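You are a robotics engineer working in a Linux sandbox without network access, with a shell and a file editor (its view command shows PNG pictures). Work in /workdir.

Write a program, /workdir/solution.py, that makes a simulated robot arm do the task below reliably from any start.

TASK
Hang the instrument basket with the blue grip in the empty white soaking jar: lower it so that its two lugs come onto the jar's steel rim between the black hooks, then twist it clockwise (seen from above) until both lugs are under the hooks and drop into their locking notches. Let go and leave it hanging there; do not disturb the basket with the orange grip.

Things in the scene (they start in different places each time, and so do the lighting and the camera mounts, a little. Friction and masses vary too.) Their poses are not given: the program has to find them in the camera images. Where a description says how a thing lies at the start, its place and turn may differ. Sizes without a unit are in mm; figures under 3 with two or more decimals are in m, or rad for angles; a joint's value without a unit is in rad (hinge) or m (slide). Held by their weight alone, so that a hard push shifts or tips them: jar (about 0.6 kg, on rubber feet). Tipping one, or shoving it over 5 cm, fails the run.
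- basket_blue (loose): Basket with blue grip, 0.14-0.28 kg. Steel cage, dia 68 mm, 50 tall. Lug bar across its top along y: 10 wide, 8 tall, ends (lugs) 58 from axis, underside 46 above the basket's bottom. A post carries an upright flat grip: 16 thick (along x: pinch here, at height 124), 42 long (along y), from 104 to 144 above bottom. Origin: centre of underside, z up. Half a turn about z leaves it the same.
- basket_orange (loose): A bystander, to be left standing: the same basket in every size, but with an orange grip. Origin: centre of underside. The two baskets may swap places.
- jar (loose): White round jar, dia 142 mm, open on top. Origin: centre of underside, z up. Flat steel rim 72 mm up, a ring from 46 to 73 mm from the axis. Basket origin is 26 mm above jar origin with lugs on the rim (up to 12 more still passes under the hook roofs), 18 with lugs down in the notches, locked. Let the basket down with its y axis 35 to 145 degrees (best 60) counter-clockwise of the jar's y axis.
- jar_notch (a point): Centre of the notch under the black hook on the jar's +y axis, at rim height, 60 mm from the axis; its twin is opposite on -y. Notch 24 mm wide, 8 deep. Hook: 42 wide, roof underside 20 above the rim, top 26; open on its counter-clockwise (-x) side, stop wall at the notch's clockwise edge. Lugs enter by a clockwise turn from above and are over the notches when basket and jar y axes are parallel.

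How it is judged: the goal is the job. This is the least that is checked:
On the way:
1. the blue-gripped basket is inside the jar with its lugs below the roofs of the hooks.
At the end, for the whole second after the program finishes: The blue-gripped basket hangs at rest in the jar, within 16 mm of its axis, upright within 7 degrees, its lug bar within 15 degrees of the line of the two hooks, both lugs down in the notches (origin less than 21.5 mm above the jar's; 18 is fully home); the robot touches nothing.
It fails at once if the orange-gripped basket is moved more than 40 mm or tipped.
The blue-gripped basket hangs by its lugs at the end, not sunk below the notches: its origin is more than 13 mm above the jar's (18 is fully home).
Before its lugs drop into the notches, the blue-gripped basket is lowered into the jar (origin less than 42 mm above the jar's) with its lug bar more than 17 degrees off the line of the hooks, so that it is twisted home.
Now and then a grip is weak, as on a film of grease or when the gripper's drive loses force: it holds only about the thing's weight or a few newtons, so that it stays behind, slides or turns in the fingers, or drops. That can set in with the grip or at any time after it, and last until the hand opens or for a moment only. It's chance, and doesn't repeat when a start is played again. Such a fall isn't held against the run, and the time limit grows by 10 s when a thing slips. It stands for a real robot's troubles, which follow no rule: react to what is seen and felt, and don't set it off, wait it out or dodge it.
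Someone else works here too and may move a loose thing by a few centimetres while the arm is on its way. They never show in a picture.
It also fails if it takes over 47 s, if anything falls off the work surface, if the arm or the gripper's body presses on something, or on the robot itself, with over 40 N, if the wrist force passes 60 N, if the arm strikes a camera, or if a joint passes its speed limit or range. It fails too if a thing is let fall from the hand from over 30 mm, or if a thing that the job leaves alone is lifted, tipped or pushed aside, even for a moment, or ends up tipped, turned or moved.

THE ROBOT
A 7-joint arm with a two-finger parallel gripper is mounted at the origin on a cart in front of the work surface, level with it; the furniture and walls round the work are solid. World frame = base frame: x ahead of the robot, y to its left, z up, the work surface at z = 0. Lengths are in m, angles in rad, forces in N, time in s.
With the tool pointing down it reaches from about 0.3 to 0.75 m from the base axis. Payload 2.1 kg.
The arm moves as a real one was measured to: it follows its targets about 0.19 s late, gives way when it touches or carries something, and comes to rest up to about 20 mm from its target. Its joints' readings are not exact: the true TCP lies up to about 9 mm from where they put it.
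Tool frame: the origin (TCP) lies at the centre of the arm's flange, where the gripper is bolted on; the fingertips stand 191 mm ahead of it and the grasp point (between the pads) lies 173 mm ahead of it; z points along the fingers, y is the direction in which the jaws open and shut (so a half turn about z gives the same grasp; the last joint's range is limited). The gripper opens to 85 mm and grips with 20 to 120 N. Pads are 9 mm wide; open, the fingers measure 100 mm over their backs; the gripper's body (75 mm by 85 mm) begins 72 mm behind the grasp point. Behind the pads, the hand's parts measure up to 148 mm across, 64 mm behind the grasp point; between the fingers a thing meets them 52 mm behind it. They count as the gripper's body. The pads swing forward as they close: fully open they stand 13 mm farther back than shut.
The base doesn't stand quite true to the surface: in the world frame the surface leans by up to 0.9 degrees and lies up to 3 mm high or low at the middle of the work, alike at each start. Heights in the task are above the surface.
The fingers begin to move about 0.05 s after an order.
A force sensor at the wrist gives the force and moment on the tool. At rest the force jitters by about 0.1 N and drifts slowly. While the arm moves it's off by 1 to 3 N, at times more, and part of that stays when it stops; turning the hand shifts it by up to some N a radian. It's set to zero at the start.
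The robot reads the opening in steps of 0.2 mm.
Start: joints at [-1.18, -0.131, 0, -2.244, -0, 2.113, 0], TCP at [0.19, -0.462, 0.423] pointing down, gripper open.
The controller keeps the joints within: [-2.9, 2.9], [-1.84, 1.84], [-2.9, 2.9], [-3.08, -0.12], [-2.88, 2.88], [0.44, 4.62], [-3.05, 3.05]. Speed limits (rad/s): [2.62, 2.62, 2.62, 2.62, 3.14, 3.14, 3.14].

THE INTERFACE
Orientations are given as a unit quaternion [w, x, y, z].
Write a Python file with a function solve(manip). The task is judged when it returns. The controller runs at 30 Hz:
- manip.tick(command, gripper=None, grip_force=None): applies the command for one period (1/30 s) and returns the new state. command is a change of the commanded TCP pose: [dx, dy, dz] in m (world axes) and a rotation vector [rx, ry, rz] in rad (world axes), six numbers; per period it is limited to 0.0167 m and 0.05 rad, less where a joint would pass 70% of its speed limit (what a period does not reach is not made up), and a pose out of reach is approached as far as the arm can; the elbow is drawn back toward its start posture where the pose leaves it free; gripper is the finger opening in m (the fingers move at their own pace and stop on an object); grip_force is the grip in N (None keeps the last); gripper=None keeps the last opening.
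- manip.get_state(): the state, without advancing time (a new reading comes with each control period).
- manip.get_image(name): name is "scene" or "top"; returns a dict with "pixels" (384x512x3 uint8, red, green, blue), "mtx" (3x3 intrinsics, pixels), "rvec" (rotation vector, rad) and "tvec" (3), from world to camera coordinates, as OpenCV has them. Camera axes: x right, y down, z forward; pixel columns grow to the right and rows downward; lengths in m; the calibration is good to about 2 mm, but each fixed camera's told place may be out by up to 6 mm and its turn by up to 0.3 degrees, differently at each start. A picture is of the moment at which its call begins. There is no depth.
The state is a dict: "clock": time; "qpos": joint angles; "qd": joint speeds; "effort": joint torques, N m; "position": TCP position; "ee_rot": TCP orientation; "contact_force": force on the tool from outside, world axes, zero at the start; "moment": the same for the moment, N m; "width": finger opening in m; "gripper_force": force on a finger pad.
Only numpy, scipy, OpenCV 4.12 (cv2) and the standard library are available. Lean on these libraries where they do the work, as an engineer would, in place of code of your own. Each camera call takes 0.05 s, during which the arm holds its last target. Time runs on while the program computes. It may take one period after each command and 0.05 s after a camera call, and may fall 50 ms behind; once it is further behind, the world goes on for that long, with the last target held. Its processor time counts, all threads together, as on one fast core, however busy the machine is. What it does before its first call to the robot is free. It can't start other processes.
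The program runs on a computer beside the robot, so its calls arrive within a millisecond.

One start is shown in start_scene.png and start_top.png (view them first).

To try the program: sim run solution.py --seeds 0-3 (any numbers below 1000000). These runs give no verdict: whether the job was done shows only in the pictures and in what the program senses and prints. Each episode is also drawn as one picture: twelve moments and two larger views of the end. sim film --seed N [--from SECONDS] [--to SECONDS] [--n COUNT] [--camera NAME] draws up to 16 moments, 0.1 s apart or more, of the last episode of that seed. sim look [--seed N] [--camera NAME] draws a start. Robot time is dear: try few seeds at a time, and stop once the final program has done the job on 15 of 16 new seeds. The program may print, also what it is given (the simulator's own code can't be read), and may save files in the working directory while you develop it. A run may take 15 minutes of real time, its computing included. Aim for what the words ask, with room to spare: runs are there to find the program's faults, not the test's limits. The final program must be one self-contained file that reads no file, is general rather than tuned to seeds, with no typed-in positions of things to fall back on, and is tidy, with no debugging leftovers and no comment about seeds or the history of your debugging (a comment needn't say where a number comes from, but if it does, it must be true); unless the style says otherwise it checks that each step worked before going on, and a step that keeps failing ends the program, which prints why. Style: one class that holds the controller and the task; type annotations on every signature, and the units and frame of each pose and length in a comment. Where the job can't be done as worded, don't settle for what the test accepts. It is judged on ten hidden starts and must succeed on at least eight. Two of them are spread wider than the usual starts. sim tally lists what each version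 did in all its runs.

View /workdir/start_scene.png

View /workdir/start_top.png

```bash
cd /workdir; ls -la; sim --help; sim run --help; sim look --help; sim film --help; nproc; python3 -c "import cv2,scipy,numpy;print(cv2.__version__,scipy.__version__,numpy.__version__)"; python3 -c "import matplotlib"
```

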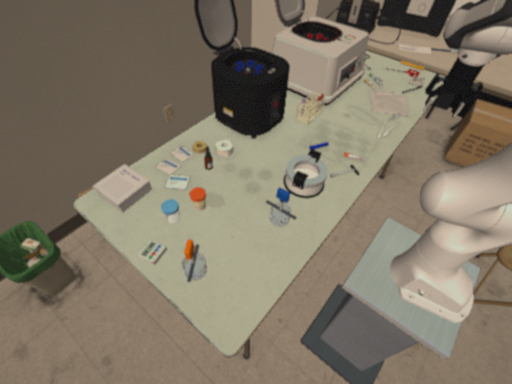

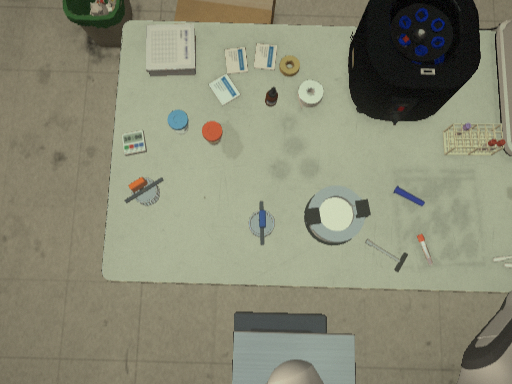

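```text
total 572
drwxr-xr-x  3 agent agent   4096 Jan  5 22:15 .
drwxr-xr-x 23 root  root    4096 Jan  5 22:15 ..
drwxr-xr-x  2 agent agent   4096 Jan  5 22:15 pics
-rw-r--r--  1 agent agent 284490 Jan  1  1970 start_scene.png
-rw-r--r--  1 agent agent 284307 Jan  1  1970 start_top.png
usage: sim [-h] {run,look,film,tally} ...

positional arguments:
  {run,look,film,tally}

options:
  -h, --help            show this help message and exit
usage: sim run [-h] [--seeds SEEDS] [--film] program

positional arguments:
  program

options:
  -h, --help     show this help message and exit
  --seeds SEEDS
  --film
usage: sim look [-h] [--seed SEED] [--camera CAMERA]

options:
  -h, --help       show this help message and exit
  --seed SEED
  --camera CAMERA
usage: sim film [-h] [--seed SEED] [--from START] [--to STOP] [--n N]
                [--camera CAMERA]

options:
  -h, --help       show this help message and exit
  --seed SEED
  --from START
  --to STOP
  --n N
  --camera CAMERA
4
4.12.0 1.16.1 2.3.5
Traceback (most recent call last):
  File "<string>", line 1, in <module>
    import matplotlib
ModuleNotFoundError: No module named 'matplotlib'
```

```bash
cd /workdir; mkdir -p data; cat > grab.py <<'E'
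import pickle, time, os, numpy as np
def solve(manip):
    d={'state':manip.get_state()}
    for n in ('top','scene'):
        d[n]=manip.get_image(n)
        print(n,d[n]['mtx'],d[n]['rvec'],d[n]['tvec'])
    d['top2']=manip.get_image('top');d['scene2']=manip.get_image('scene')
    print(d['state'])
    pickle.dump(d,open('data/g_%d.pkl'%time.time_ns(),'wb'))
E
time sim run grab.py --seeds 0; ls data pics; time sim look --seed 1; ls pics; sim tally
```

```text
seed 0: ran (1.5 s)
  peaks (forces smoothed over 0.04 s; joint_speed as a share of its limit): {'wrist_N': 0.04, 'joint_speed': 0.0}
  printed:
    top [[507.94624263   0.         253.49981714]
     [  0.         507.94624263 187.91984895]
     [  0.           0.           1.        ]] [ 2.098097   -2.10998461  0.21129631] [0.15487839 0.53844907 1.27115915]
    scene [[286.50660168   0.         250.47742271]
     [  0.         286.50660168 198.34863127]
     [  0.           0.           1.        ]] [ 0.88315036 -2.61066738  0.909624  ] [0.4735474  0.2023584  0.82468894]
    {'clock': 0.0, 'qpos': array([-1.18003048e+00, -1.28379219e-01,  5.85316600e-05, -2.24484124e+00,
           -9.54449622e-08,  2.11258899e+00,  5.77374397e-05]), 'qd': array([-0.00102247,  0.00018624, -0.00121366,  0.00060088,  0.00049208,
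            0.00166067, -0.00061159]), 'effort': array([-1.42482137e-01, -2.65795227e+01, -2.74837226e-01,  2.36079198e+01,
            6.86113289e-01,  2.52826622e+00, -1.59731829e-02]), 'position': array([ 0.19047658, -0.46229949,  0.42082415]), 'ee_rot': array([-0.00107419,  0.83093074, -0.5563725 , -0.00161128]), 'contact_force': array([0., 0., 0.]), 'moment': array([-0.00192328, -0.00124405, -0.00289292]), 'gripper_force': 0.0, 'width': 0.085466}
1 run
data:
g_1799187488614672145.pkl

pics:
picture: /workdir/pics/look_1.png
look_1.png
version 1, grab.py: 1 runs, on seeds 0; peak wrist force 0 N, highest fall 0 mm, largest shift of a thing to be left alone 0 mm
The program as it stands hasn't run.

real	0m5.242s
user	0m0.025s
sys	0m0.000s

real	0m2.030s
user	0m0.012s
sys	0m0.011s
```

```bash
cd /workdir; sim run grab.py --seeds 1-11 | grep -A3 -E "top \[|scene \[" | grep -E "\]\] "; python3 -c "
import cv2;print(cv2.imread('pics/look_1.png').shape)
import pickle,glob,numpy as np
D=[pickle.load(open(f,'rb')) for f in sorted(glob.glob('data/g_*'))]
for n in ('top','scene'):
    im=np.vstack([np.hstack([d[n]['pixels'] for d in D[i:i+3]]) for i in range(0,12,3)])
    cv2.imwrite('pics/all_%s.png'%n,im[...,::-1])
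    for d in D[:4]:
        R=cv2.Rodrigues(d[n]['rvec'])[0];print(n,-R.T@d[n]['tvec'], np.std(d[n]['pixels'].astype(float)-d[n+'2']['pixels']),d[n]['mtx'][0])
"
```

View /workdir/pics/all_top.png

View /workdir/pics/all_scene.png

```text
     [  0.           0.           1.        ]] [ 2.09776301 -2.14009714  0.19022619] [0.14508953 0.50420973 1.28024309]
     [  0.           0.           1.        ]] [ 0.96931822 -2.56994595  0.90449307] [0.51101826 0.23060985 0.81316824]
     [  0.           0.           1.        ]] [ 2.07559764 -2.13190038  0.1983426 ] [0.15385014 0.52006548 1.30000102]
     [  0.           0.           1.        ]] [ 0.95234746 -2.58754632  0.90742942] [0.47349875 0.22619553 0.82565061]
     [  0.           0.           1.        ]] [ 2.09622141 -2.12604607  0.1873591 ] [0.14697548 0.5198618  1.29840562]
     [  0.           0.           1.        ]] [ 0.99472995 -2.57754543  0.90852851] [0.48554569 0.23928632 0.82878148]
     [  0.           0.           1.        ]] [ 2.02332092 -2.17816807  0.2126795 ] [0.1717692  0.53172742 1.2623121 ]
     [  0.           0.           1.        ]] [ 0.94871688 -2.59734882  0.91169003] [0.49240163 0.22793162 0.84764448]
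     [  0.           0.           1.        ]] [ 2.05791608 -2.13918214  0.21849404] [0.15687281 0.52530521 1.2951762 ]
     [  0.           0.           1.        ]] [ 0.95349737 -2.54850591  0.94405724] [0.5091949  0.24433472 0.81519384]
     [  0.           0.           1.        ]] [ 2.16913326 -2.0462384   0.20189464] [0.10125901 0.52171662 1.29878907]
     [  0.           0.           1.        ]] [ 0.9057762  -2.5928969   0.91222466] [0.51264506 0.22234849 0.84419532]
     [  0.           0.           1.        ]] [ 2.11167654 -2.13937734  0.22227833] [0.12274939 0.51393335 1.27540631]
     [  0.           0.           1.        ]] [ 0.9469571  -2.5445307   0.95173976] [0.48191361 0.24882773 0.80792251]
     [  0.           0.           1.        ]] [ 1.99688115 -2.19833809  0.22688264] [0.17777879 0.51777204 1.28685742]
     [  0.           0.           1.        ]] [ 1.00674193 -2.53391132  0.94413581] [0.4847117  0.26832589 0.82901882]
     [  0.           0.           1.        ]] [ 2.17073768 -2.01640034  0.21655479] [0.11522277 0.54011934 1.29046341]
     [  0.           0.           1.        ]] [ 0.86586847 -2.59737669  0.9702579 ] [0.47682542 0.2145612  0.84185776]
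     [  0.           0.           1.        ]] [ 1.97552877 -2.23343654  0.204271  ] [0.18214771 0.50627821 1.30416119]
     [  0.           0.           1.        ]] [ 1.0089676  -2.54372091  0.94042179] [0.48402095 0.24720777 0.81823121]
     [  0.           0.           1.        ]] [ 2.10972026 -2.07894771  0.22761285] [0.133999   0.53900761 1.26025033]
     [  0.           0.           1.        ]] [ 1.0059974  -2.57031289  0.90912767] [0.48286044 0.23336954 0.84555957]
(384, 512, 3)
top [0.25922894 0.13660252 1.35790295] 2.5813400619603195 [507.94624263   0.         253.49981714]
top [0.2590035  0.12597436 1.35327323] 2.5611846829513154 [507.94624263   0.         253.49981714]
top [0.26088658 0.12521991 1.3497884 ] 2.6084955831242556 [507.94624263   0.         253.49981714]
top [0.2605344  0.11769854 1.37694739] 2.5662289816242962 [507.94624263   0.         253.49981714]
scene [0.1368223  0.56340581 0.78048797] 1.984657315627139 [286.50660168   0.         250.47742271]
scene [0.15299442 0.5817524  0.78340284] 2.15155494359139 [286.50660168   0.         250.47742271]
scene [0.14768296 0.58591235 0.80486633] 2.0684495612124074 [286.50660168   0.         250.47742271]
scene [0.14171505 0.57460478 0.793497  ] 2.231994869417476 [286.50660168   0.         250.47742271]
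```

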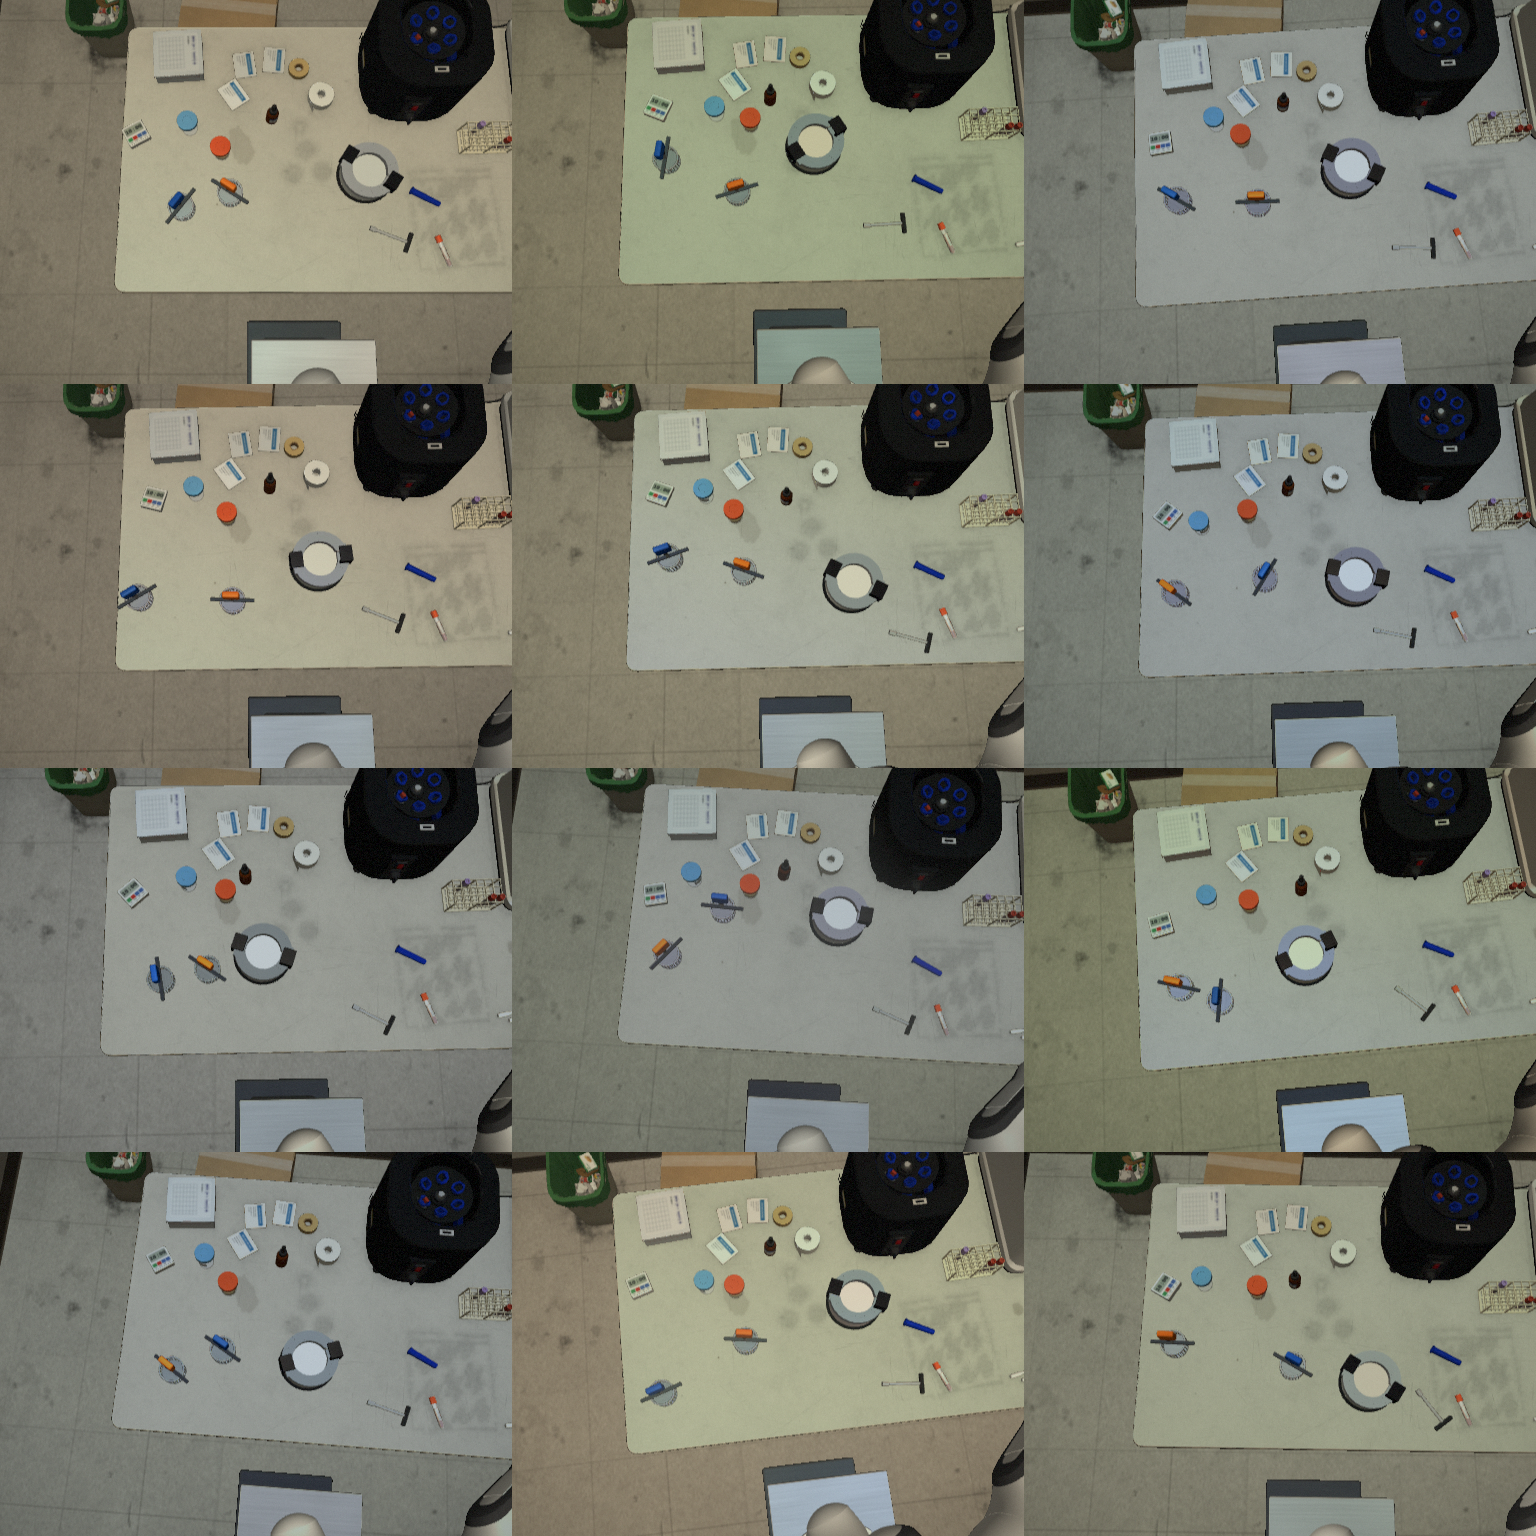

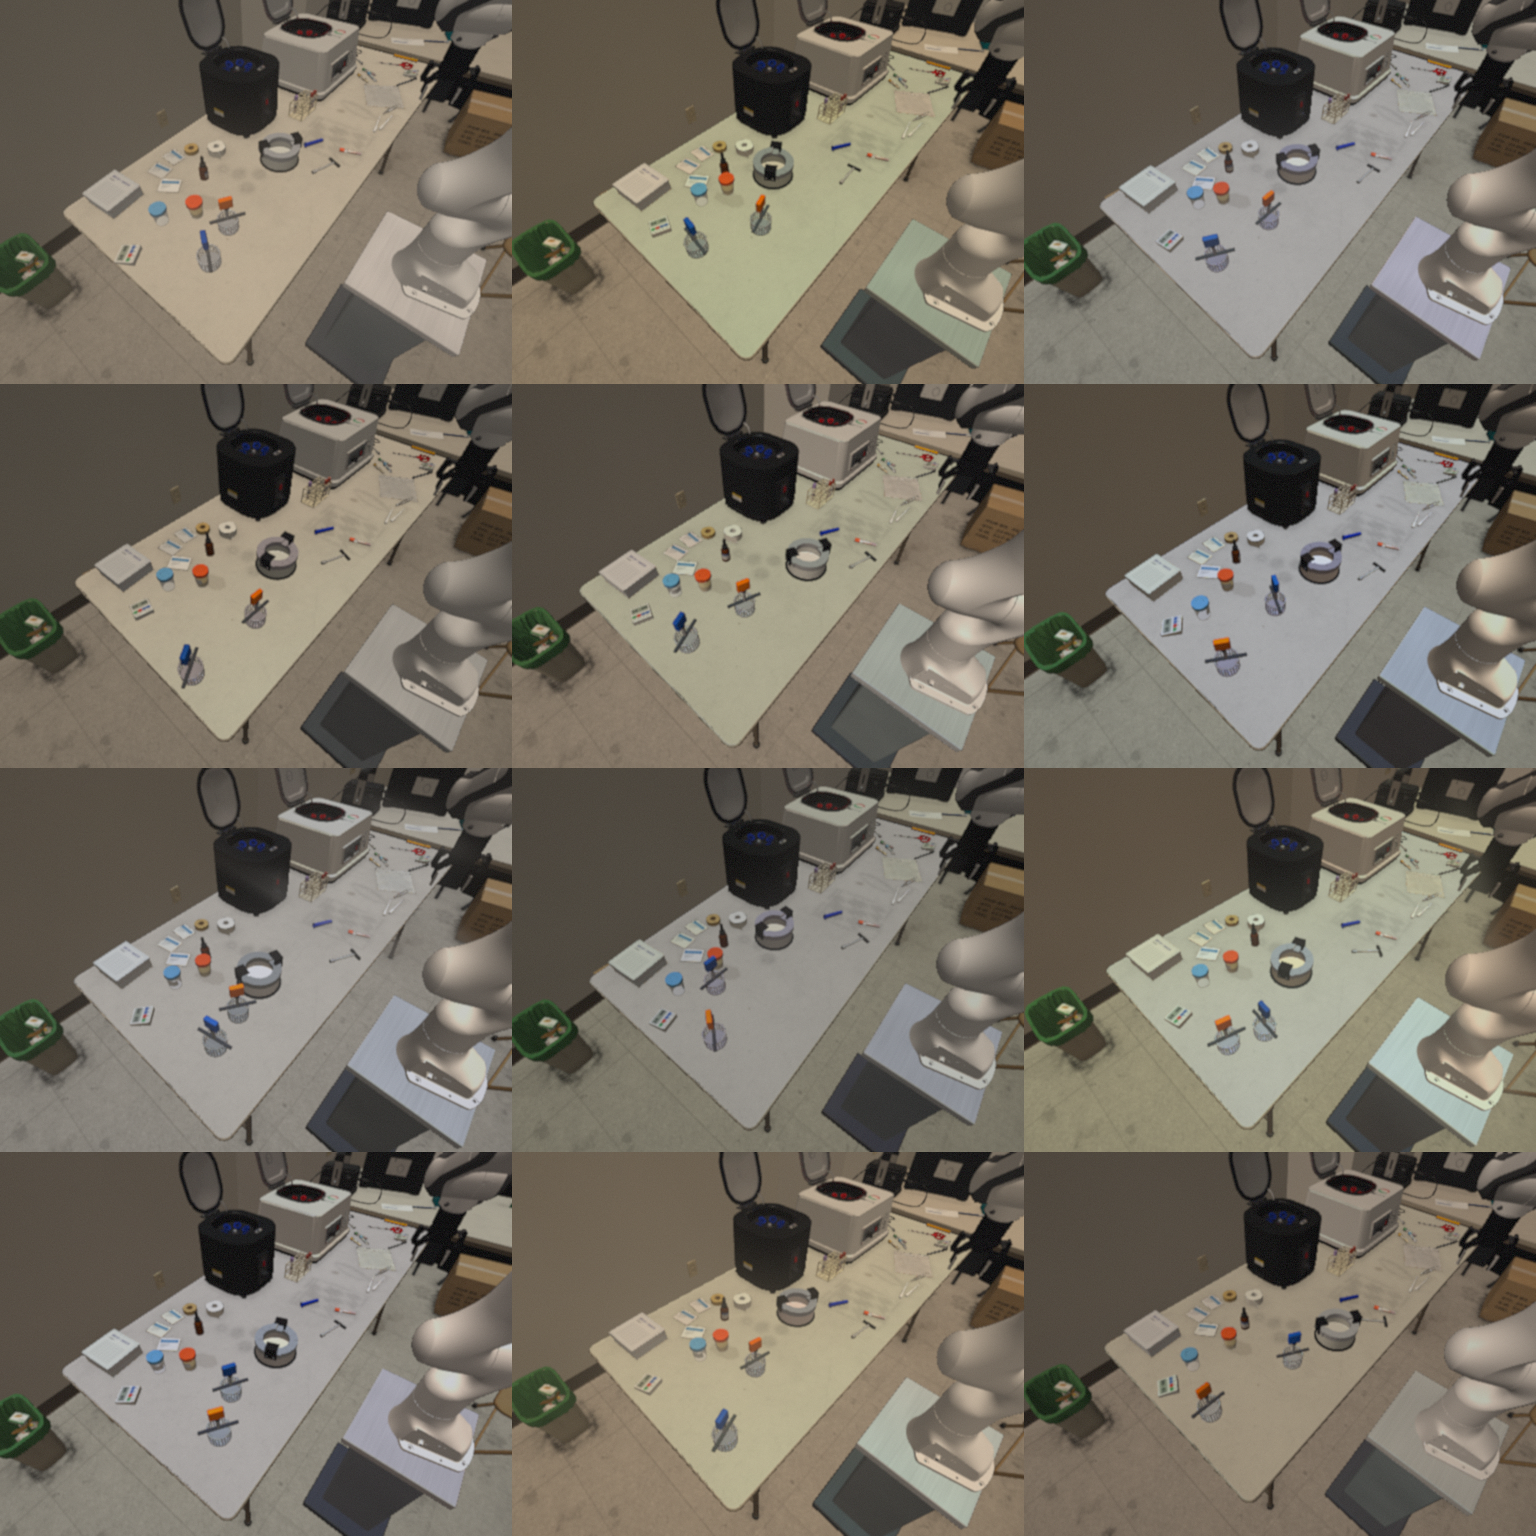

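```bash
cd /workdir; cat > zoom.py <<'E'
import cv2,pickle,glob,numpy as np
D=[pickle.load(open(f,'rb')) for f in sorted(glob.glob('data/g_*'))]
def back(c,u,v,z):
    R=cv2.Rodrigues(c['rvec'])[0];o=-R.T@c['tvec'];d=R.T@np.linalg.inv(c['mtx'])@[u,v,1];return o+d*(z-o[2])/d[2]
def pr(c,p): return cv2.projectPoints(np.array([p],float),c['rvec'],c['tvec'],c['mtx'],None)[0].ravel()
rows=[]
for i,j,b in [(0,(370,168),(181,205)),(1,(304,141),(154,157)),(7,(329,146),(210,138)),(5,(333,190),(241,193))]:
    d=D[i];J=back(d['top'],*j,.072);B=back(d['top'],*b,.054);print(J,B)
    r=[]
    for P in (J,B):
        for n in('top','scene'):
            r.append(cv2.resize(cv2.getRectSubPix(d[n]['pixels'],(81,81),tuple(np.round(pr(d[n],P)))),None,fx=5,fy=5,interpolation=cv2.INTER_CUBIC))
    rows.append(np.hstack(r))
cv2.imwrite('pics/z.png',np.vstack(rows)[...,::-1])
E
python3 zoom.py
```

View /workdir/pics/z.png

```text
[ 0.58730234 -0.15195626  0.072     ] [0.49594376 0.34146339 0.054     ]
[0.62437737 0.0006386  0.072     ] [0.59448312 0.39598453 0.054     ]
[ 0.63679467 -0.06328554  0.072     ] [0.64641418 0.25772181 0.054     ]
[ 0.51405399 -0.07258481  0.072     ] [0.51966641 0.17037419 0.054     ]
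```

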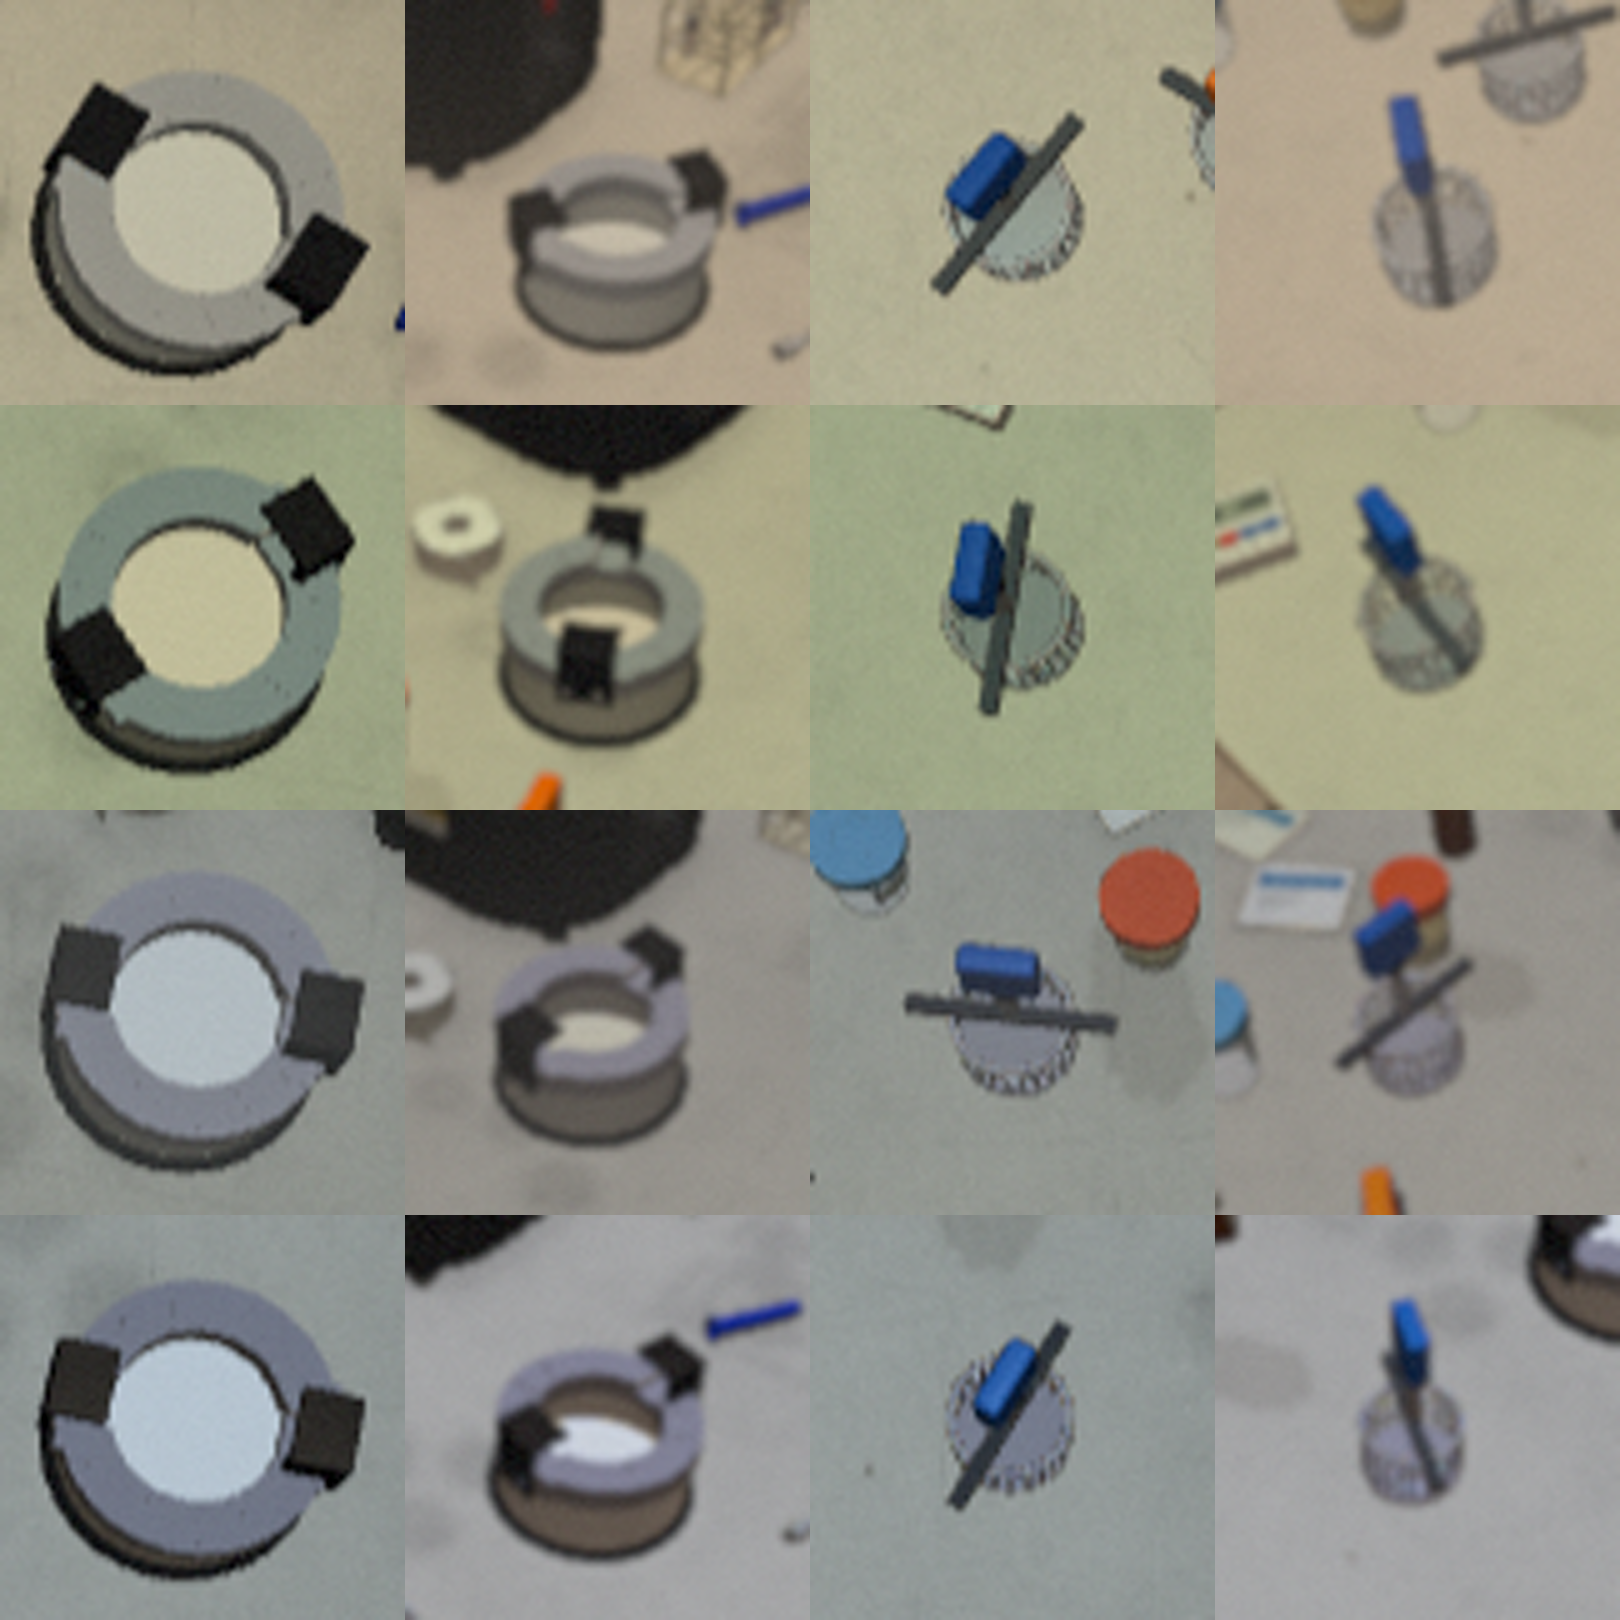

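```bash
cd /workdir; cat > geo.py <<'E'
import cv2,pickle,glob,numpy as np,time
from scipy.optimize import least_squares
from scipy.spatial.transform import Rotation as Rot
D=[pickle.load(open(f,'rb')) for f in sorted(glob.glob('data/g_*'))]
def cam(c):
    R=cv2.Rodrigues(c['rvec'])[0]
    return dict(P=c['mtx']@np.c_[R,c['tvec']],eye=-R.T@c['tvec'],im=c['pixels'].astype(np.float32))
CELL=.003;X0,Y0=.2,-.55;NX,NY=235,400
def plan(c,f,z):
    H=c['P']@np.array([[0,CELL,X0],[CELL,0,Y0],[0,0,z],[0,0,1]])
    return cv2.warpPerspective(f,H,(NY,NX),flags=cv2.INTER_LINEAR|cv2.WARP_INVERSE_MAP)
def at(m,r,a): return np.roll(m,(-round(r*np.cos(a)/CELL),-round(r*np.sin(a)/CELL)),(0,1))
def findjar(c):
    g=np.log(cv2.GaussianBlur(c['im'].mean(2),(0,0),1)+20)
    rim,top=plan(c,g,.072),plan(c,g,.098);S=[]
    ys=np.radians(np.arange(-90,90,6))
    for y in ys:
        a=y+np.pi/2
        dark=np.max([at(top,r,a+k+d) for r in(.055,.069) for k in(0,np.pi) for d in(-.15,.15)],0)
        light=np.min([at(rim,.06,a+k+d) for k in(0,np.pi) for d in(.75,1.57,2.4)],0)
        fl=np.min([rim]+[at(rim,.027,a+d) for d in np.arange(6)*np.pi/3],0)
        S.append(np.minimum(light,fl)+fl-2*dark)
    S=np.array(S);k,i,j=np.unravel_index(S.argmax(),S.shape);M=S.max(0);s=M[i,j];M[max(i-15,0):i+15,j-15:j+15]=0
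    return np.array([X0+i*CELL,Y0+j*CELL,ys[k]]),s,M.max()
A=np.linspace(0,2*np.pi,40,endpoint=False)
def ring(r,*zs): return np.vstack([np.c_[r*np.cos(A),r*np.sin(A),np.full(40,z)] for z in zs])/1000
def box(x,y,z): return np.array([[a,b,c] for a in x for b in y for c in z])/1000
G0=dict(fr=74,fh=6,rb=60,ir=66,iz=6,hx0=-21,hx1=21,hy0=47,hy1=79,wy=73,wz=58,bt=.6,bs=1.)
def pj(c,p): q=p@c['P'][:,:3].T+c['P'][:,3];return q[:,:2]/q[:,2:]
def render(c,x,g,o,blur,N=84,S=6):
    R=Rot.from_euler('z',x[2]).as_matrix();t=np.r_[x[:2],0]
    L=np.zeros((N*S,N*S),np.uint8)
    def h(p): return cv2.convexHull(((pj(c,p@R.T+t)-o+.5)*S-.5).astype(np.float32))
    def f(l,p):
        if p is not None: cv2.fillConvexPoly(L,np.round(p*16).astype(np.int32),l,shift=4)
    e=R.T@(c['eye']-t)
    sg=[np.array([s,s,1]) for s in (1,-1)]
    hx=(g['hx0'],g['hx1'])
    f(1,h(ring(g['fr'],0,g['fh'])))
    for s in sg: f(7,h(s*box(hx,(g['wy'],g['hy1']),(g['wz'],72))))
    f(2,h(ring(71,g['fh'],g['rb'])));f(3,h(ring(73,g['rb'],72)))
    for s in sg:
        if e[1]*s[1]>.073: f(7,h(s*box(hx,(g['wy'],g['hy1']),(g['wz'],72))))
    f(4,h(ring(73,72)));f(5,h(ring(46,72)))
    p=cv2.intersectConvexConvex(h(ring(46,72)),h(ring(46,g['rb'])))[1]
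    f(6,cv2.intersectConvexConvex(p,h(ring(g['ir'],g['iz'])))[1])
    for s in sg:
        f(7,h(s*box(hx,(g['wy'],g['hy1']),(72,98))));f(7,h(s*box(hx,(g['hy0'],g['hy1']),(92,98))));f(7,h(s*box((12,g['hx1']),(g['hy0'],g['hy1']),(72,98))))
    return np.dstack([cv2.GaussianBlur(cv2.resize((L==l).astype(np.float32),(N,N),interpolation=cv2.INTER_AREA),(7,7),blur) for l in range(8)])
def res(v,x,g,full=False):
    C=render(v['c'],x,g,v['o'],g[v['b']]).reshape(-1,8);I=v['I'];w=v['w']
    col=np.linalg.solve(C.T@(C*w)+1e-3*np.eye(8),C.T@(I*w));M=C@col
    return M if full else M-I
if __name__=='__main__':
    V=[]
    for d in D:
        x,s,s2=findjar(cam(d['top']));print(x,s,s2)
        for n in('top','scene'):
            c=cam(d[n]);o=np.round(pj(c,np.array([[x[0],x[1],.05]]))[0]).astype(int)-42
            m=cv2.dilate((render(c,x,G0,o,1)[...,0]<.5).astype(np.uint8),np.ones((9,9))).reshape(-1,1).astype(float)
            V.append(dict(c=c,o=o,x=x.copy(),b='b'+n[0],I=c['im'][o[1]:o[1]+84,o[0]:o[0]+84].reshape(-1,3),m=m,w=m))
    g=dict(G0);K=list(g)
    for it in range(16):
        H=np.zeros((len(K),)*2);b=np.zeros(len(K))
        for v in V:
            r=res(v,v['x'],g);v['w']=v['m']/(1+(r**2).mean(1,keepdims=True)/15**2);r=res(v,v['x'],g);sw=np.sqrt(v['w'])
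            st=np.diag([.001,.001,.02])
            J=np.array([((res(v,v['x']+s,g)-res(v,v['x']-s,g))*sw).ravel()/2 for s in st]).T
            r=(r*sw).ravel()
            if it>=8:
                JG=np.array([((res(v,v['x'],{**g,k:g[k]+(.05 if k[0]=='b' else 1)})-res(v,v['x'],{**g,k:g[k]-(.05 if k[0]=='b' else 1)}))*sw).ravel()/2 for k in K]).T
                JG-=J@np.linalg.lstsq(J,JG)[0];H+=JG.T@JG;b+=JG.T@r
            v['x']-=st@np.linalg.lstsq(J,r)[0]
        if it>=8:
            s=np.linalg.solve(H+np.eye(len(K))*2000,b)
            for k,a in zip(K,s): g[k]-=a*(.05 if k[0]=='b' else 1)
            print({k:round(float(a),2) for k,a in g.items()})
    for a,b in zip(V[::2],V[1::2]): print(a['x'].round(3),((b['x']-a['x'])*[1000,1000,57.3]).round(1))
    T=[np.hstack([v['I'].reshape(84,84,3),res(v,v['x'],g,1).reshape(84,84,3),128+2*res(v,v['x'],g).reshape(84,84,3)]) for v in V[:12]]
    im=np.vstack([np.hstack(T[i:i+2]) for i in range(0,12,2)])
    cv2.imwrite('pics/z.png',cv2.resize(im.clip(0,255).astype(np.uint8),None,fx=3,fy=3,interpolation=cv2.INTER_CUBIC)[...,::-1])
E
time OMP_NUM_THREADS=1 python3 geo.py
```

View /workdir/pics/z.png

```text
[ 0.851      -0.541      -1.57079633] 8.000948 8.000948
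[ 0.569      -0.532       1.46607657] 7.2739744 7.2739744
[ 0.581      -0.061      -0.52359878] 2.383994 0.6748667
[ 0.533      -0.532       1.46607657] 6.4292536 6.4292536
[ 0.491      -0.091      -0.41887902] 2.6225471 0.65994835
[ 0.515      -0.07       -0.31415927] 1.9928875 0.8670845
[ 0.362      -0.532       1.46607657] 9.570854 9.570854
[ 0.221      -0.496       0.83775804] 1.809608 1.6264353
[0.53       0.053      0.31415927] 2.2052689 0.70651436
[ 0.86       -0.529      -1.57079633] 8.759894 8.759894
[ 0.611      -0.139      -0.41887902] 2.551662 1.8971395
[ 0.647      -0.532       1.46607657] 2.8054414 2.8054414
Traceback (most recent call last):
  File "/workdir/geo.py", line 66, in <module>
    r=res(v,v['x'],g);v['w']=v['m']/(1+(r**2).mean(1,keepdims=True)/15**2);r=res(v,v['x'],g);sw=np.sqrt(v['w'])
  File "/workdir/geo.py", line 52, in res
    col=np.linalg.solve(C.T@(C*w)+1e-3*np.eye(8),C.T@(I*w));M=C@col
                                                      ~^~
ValueError: operands could not be broadcast together with shapes (4116,3) (7056,1) 

real	0m0.881s
user	0m0.671s
sys	0m0.149s
```

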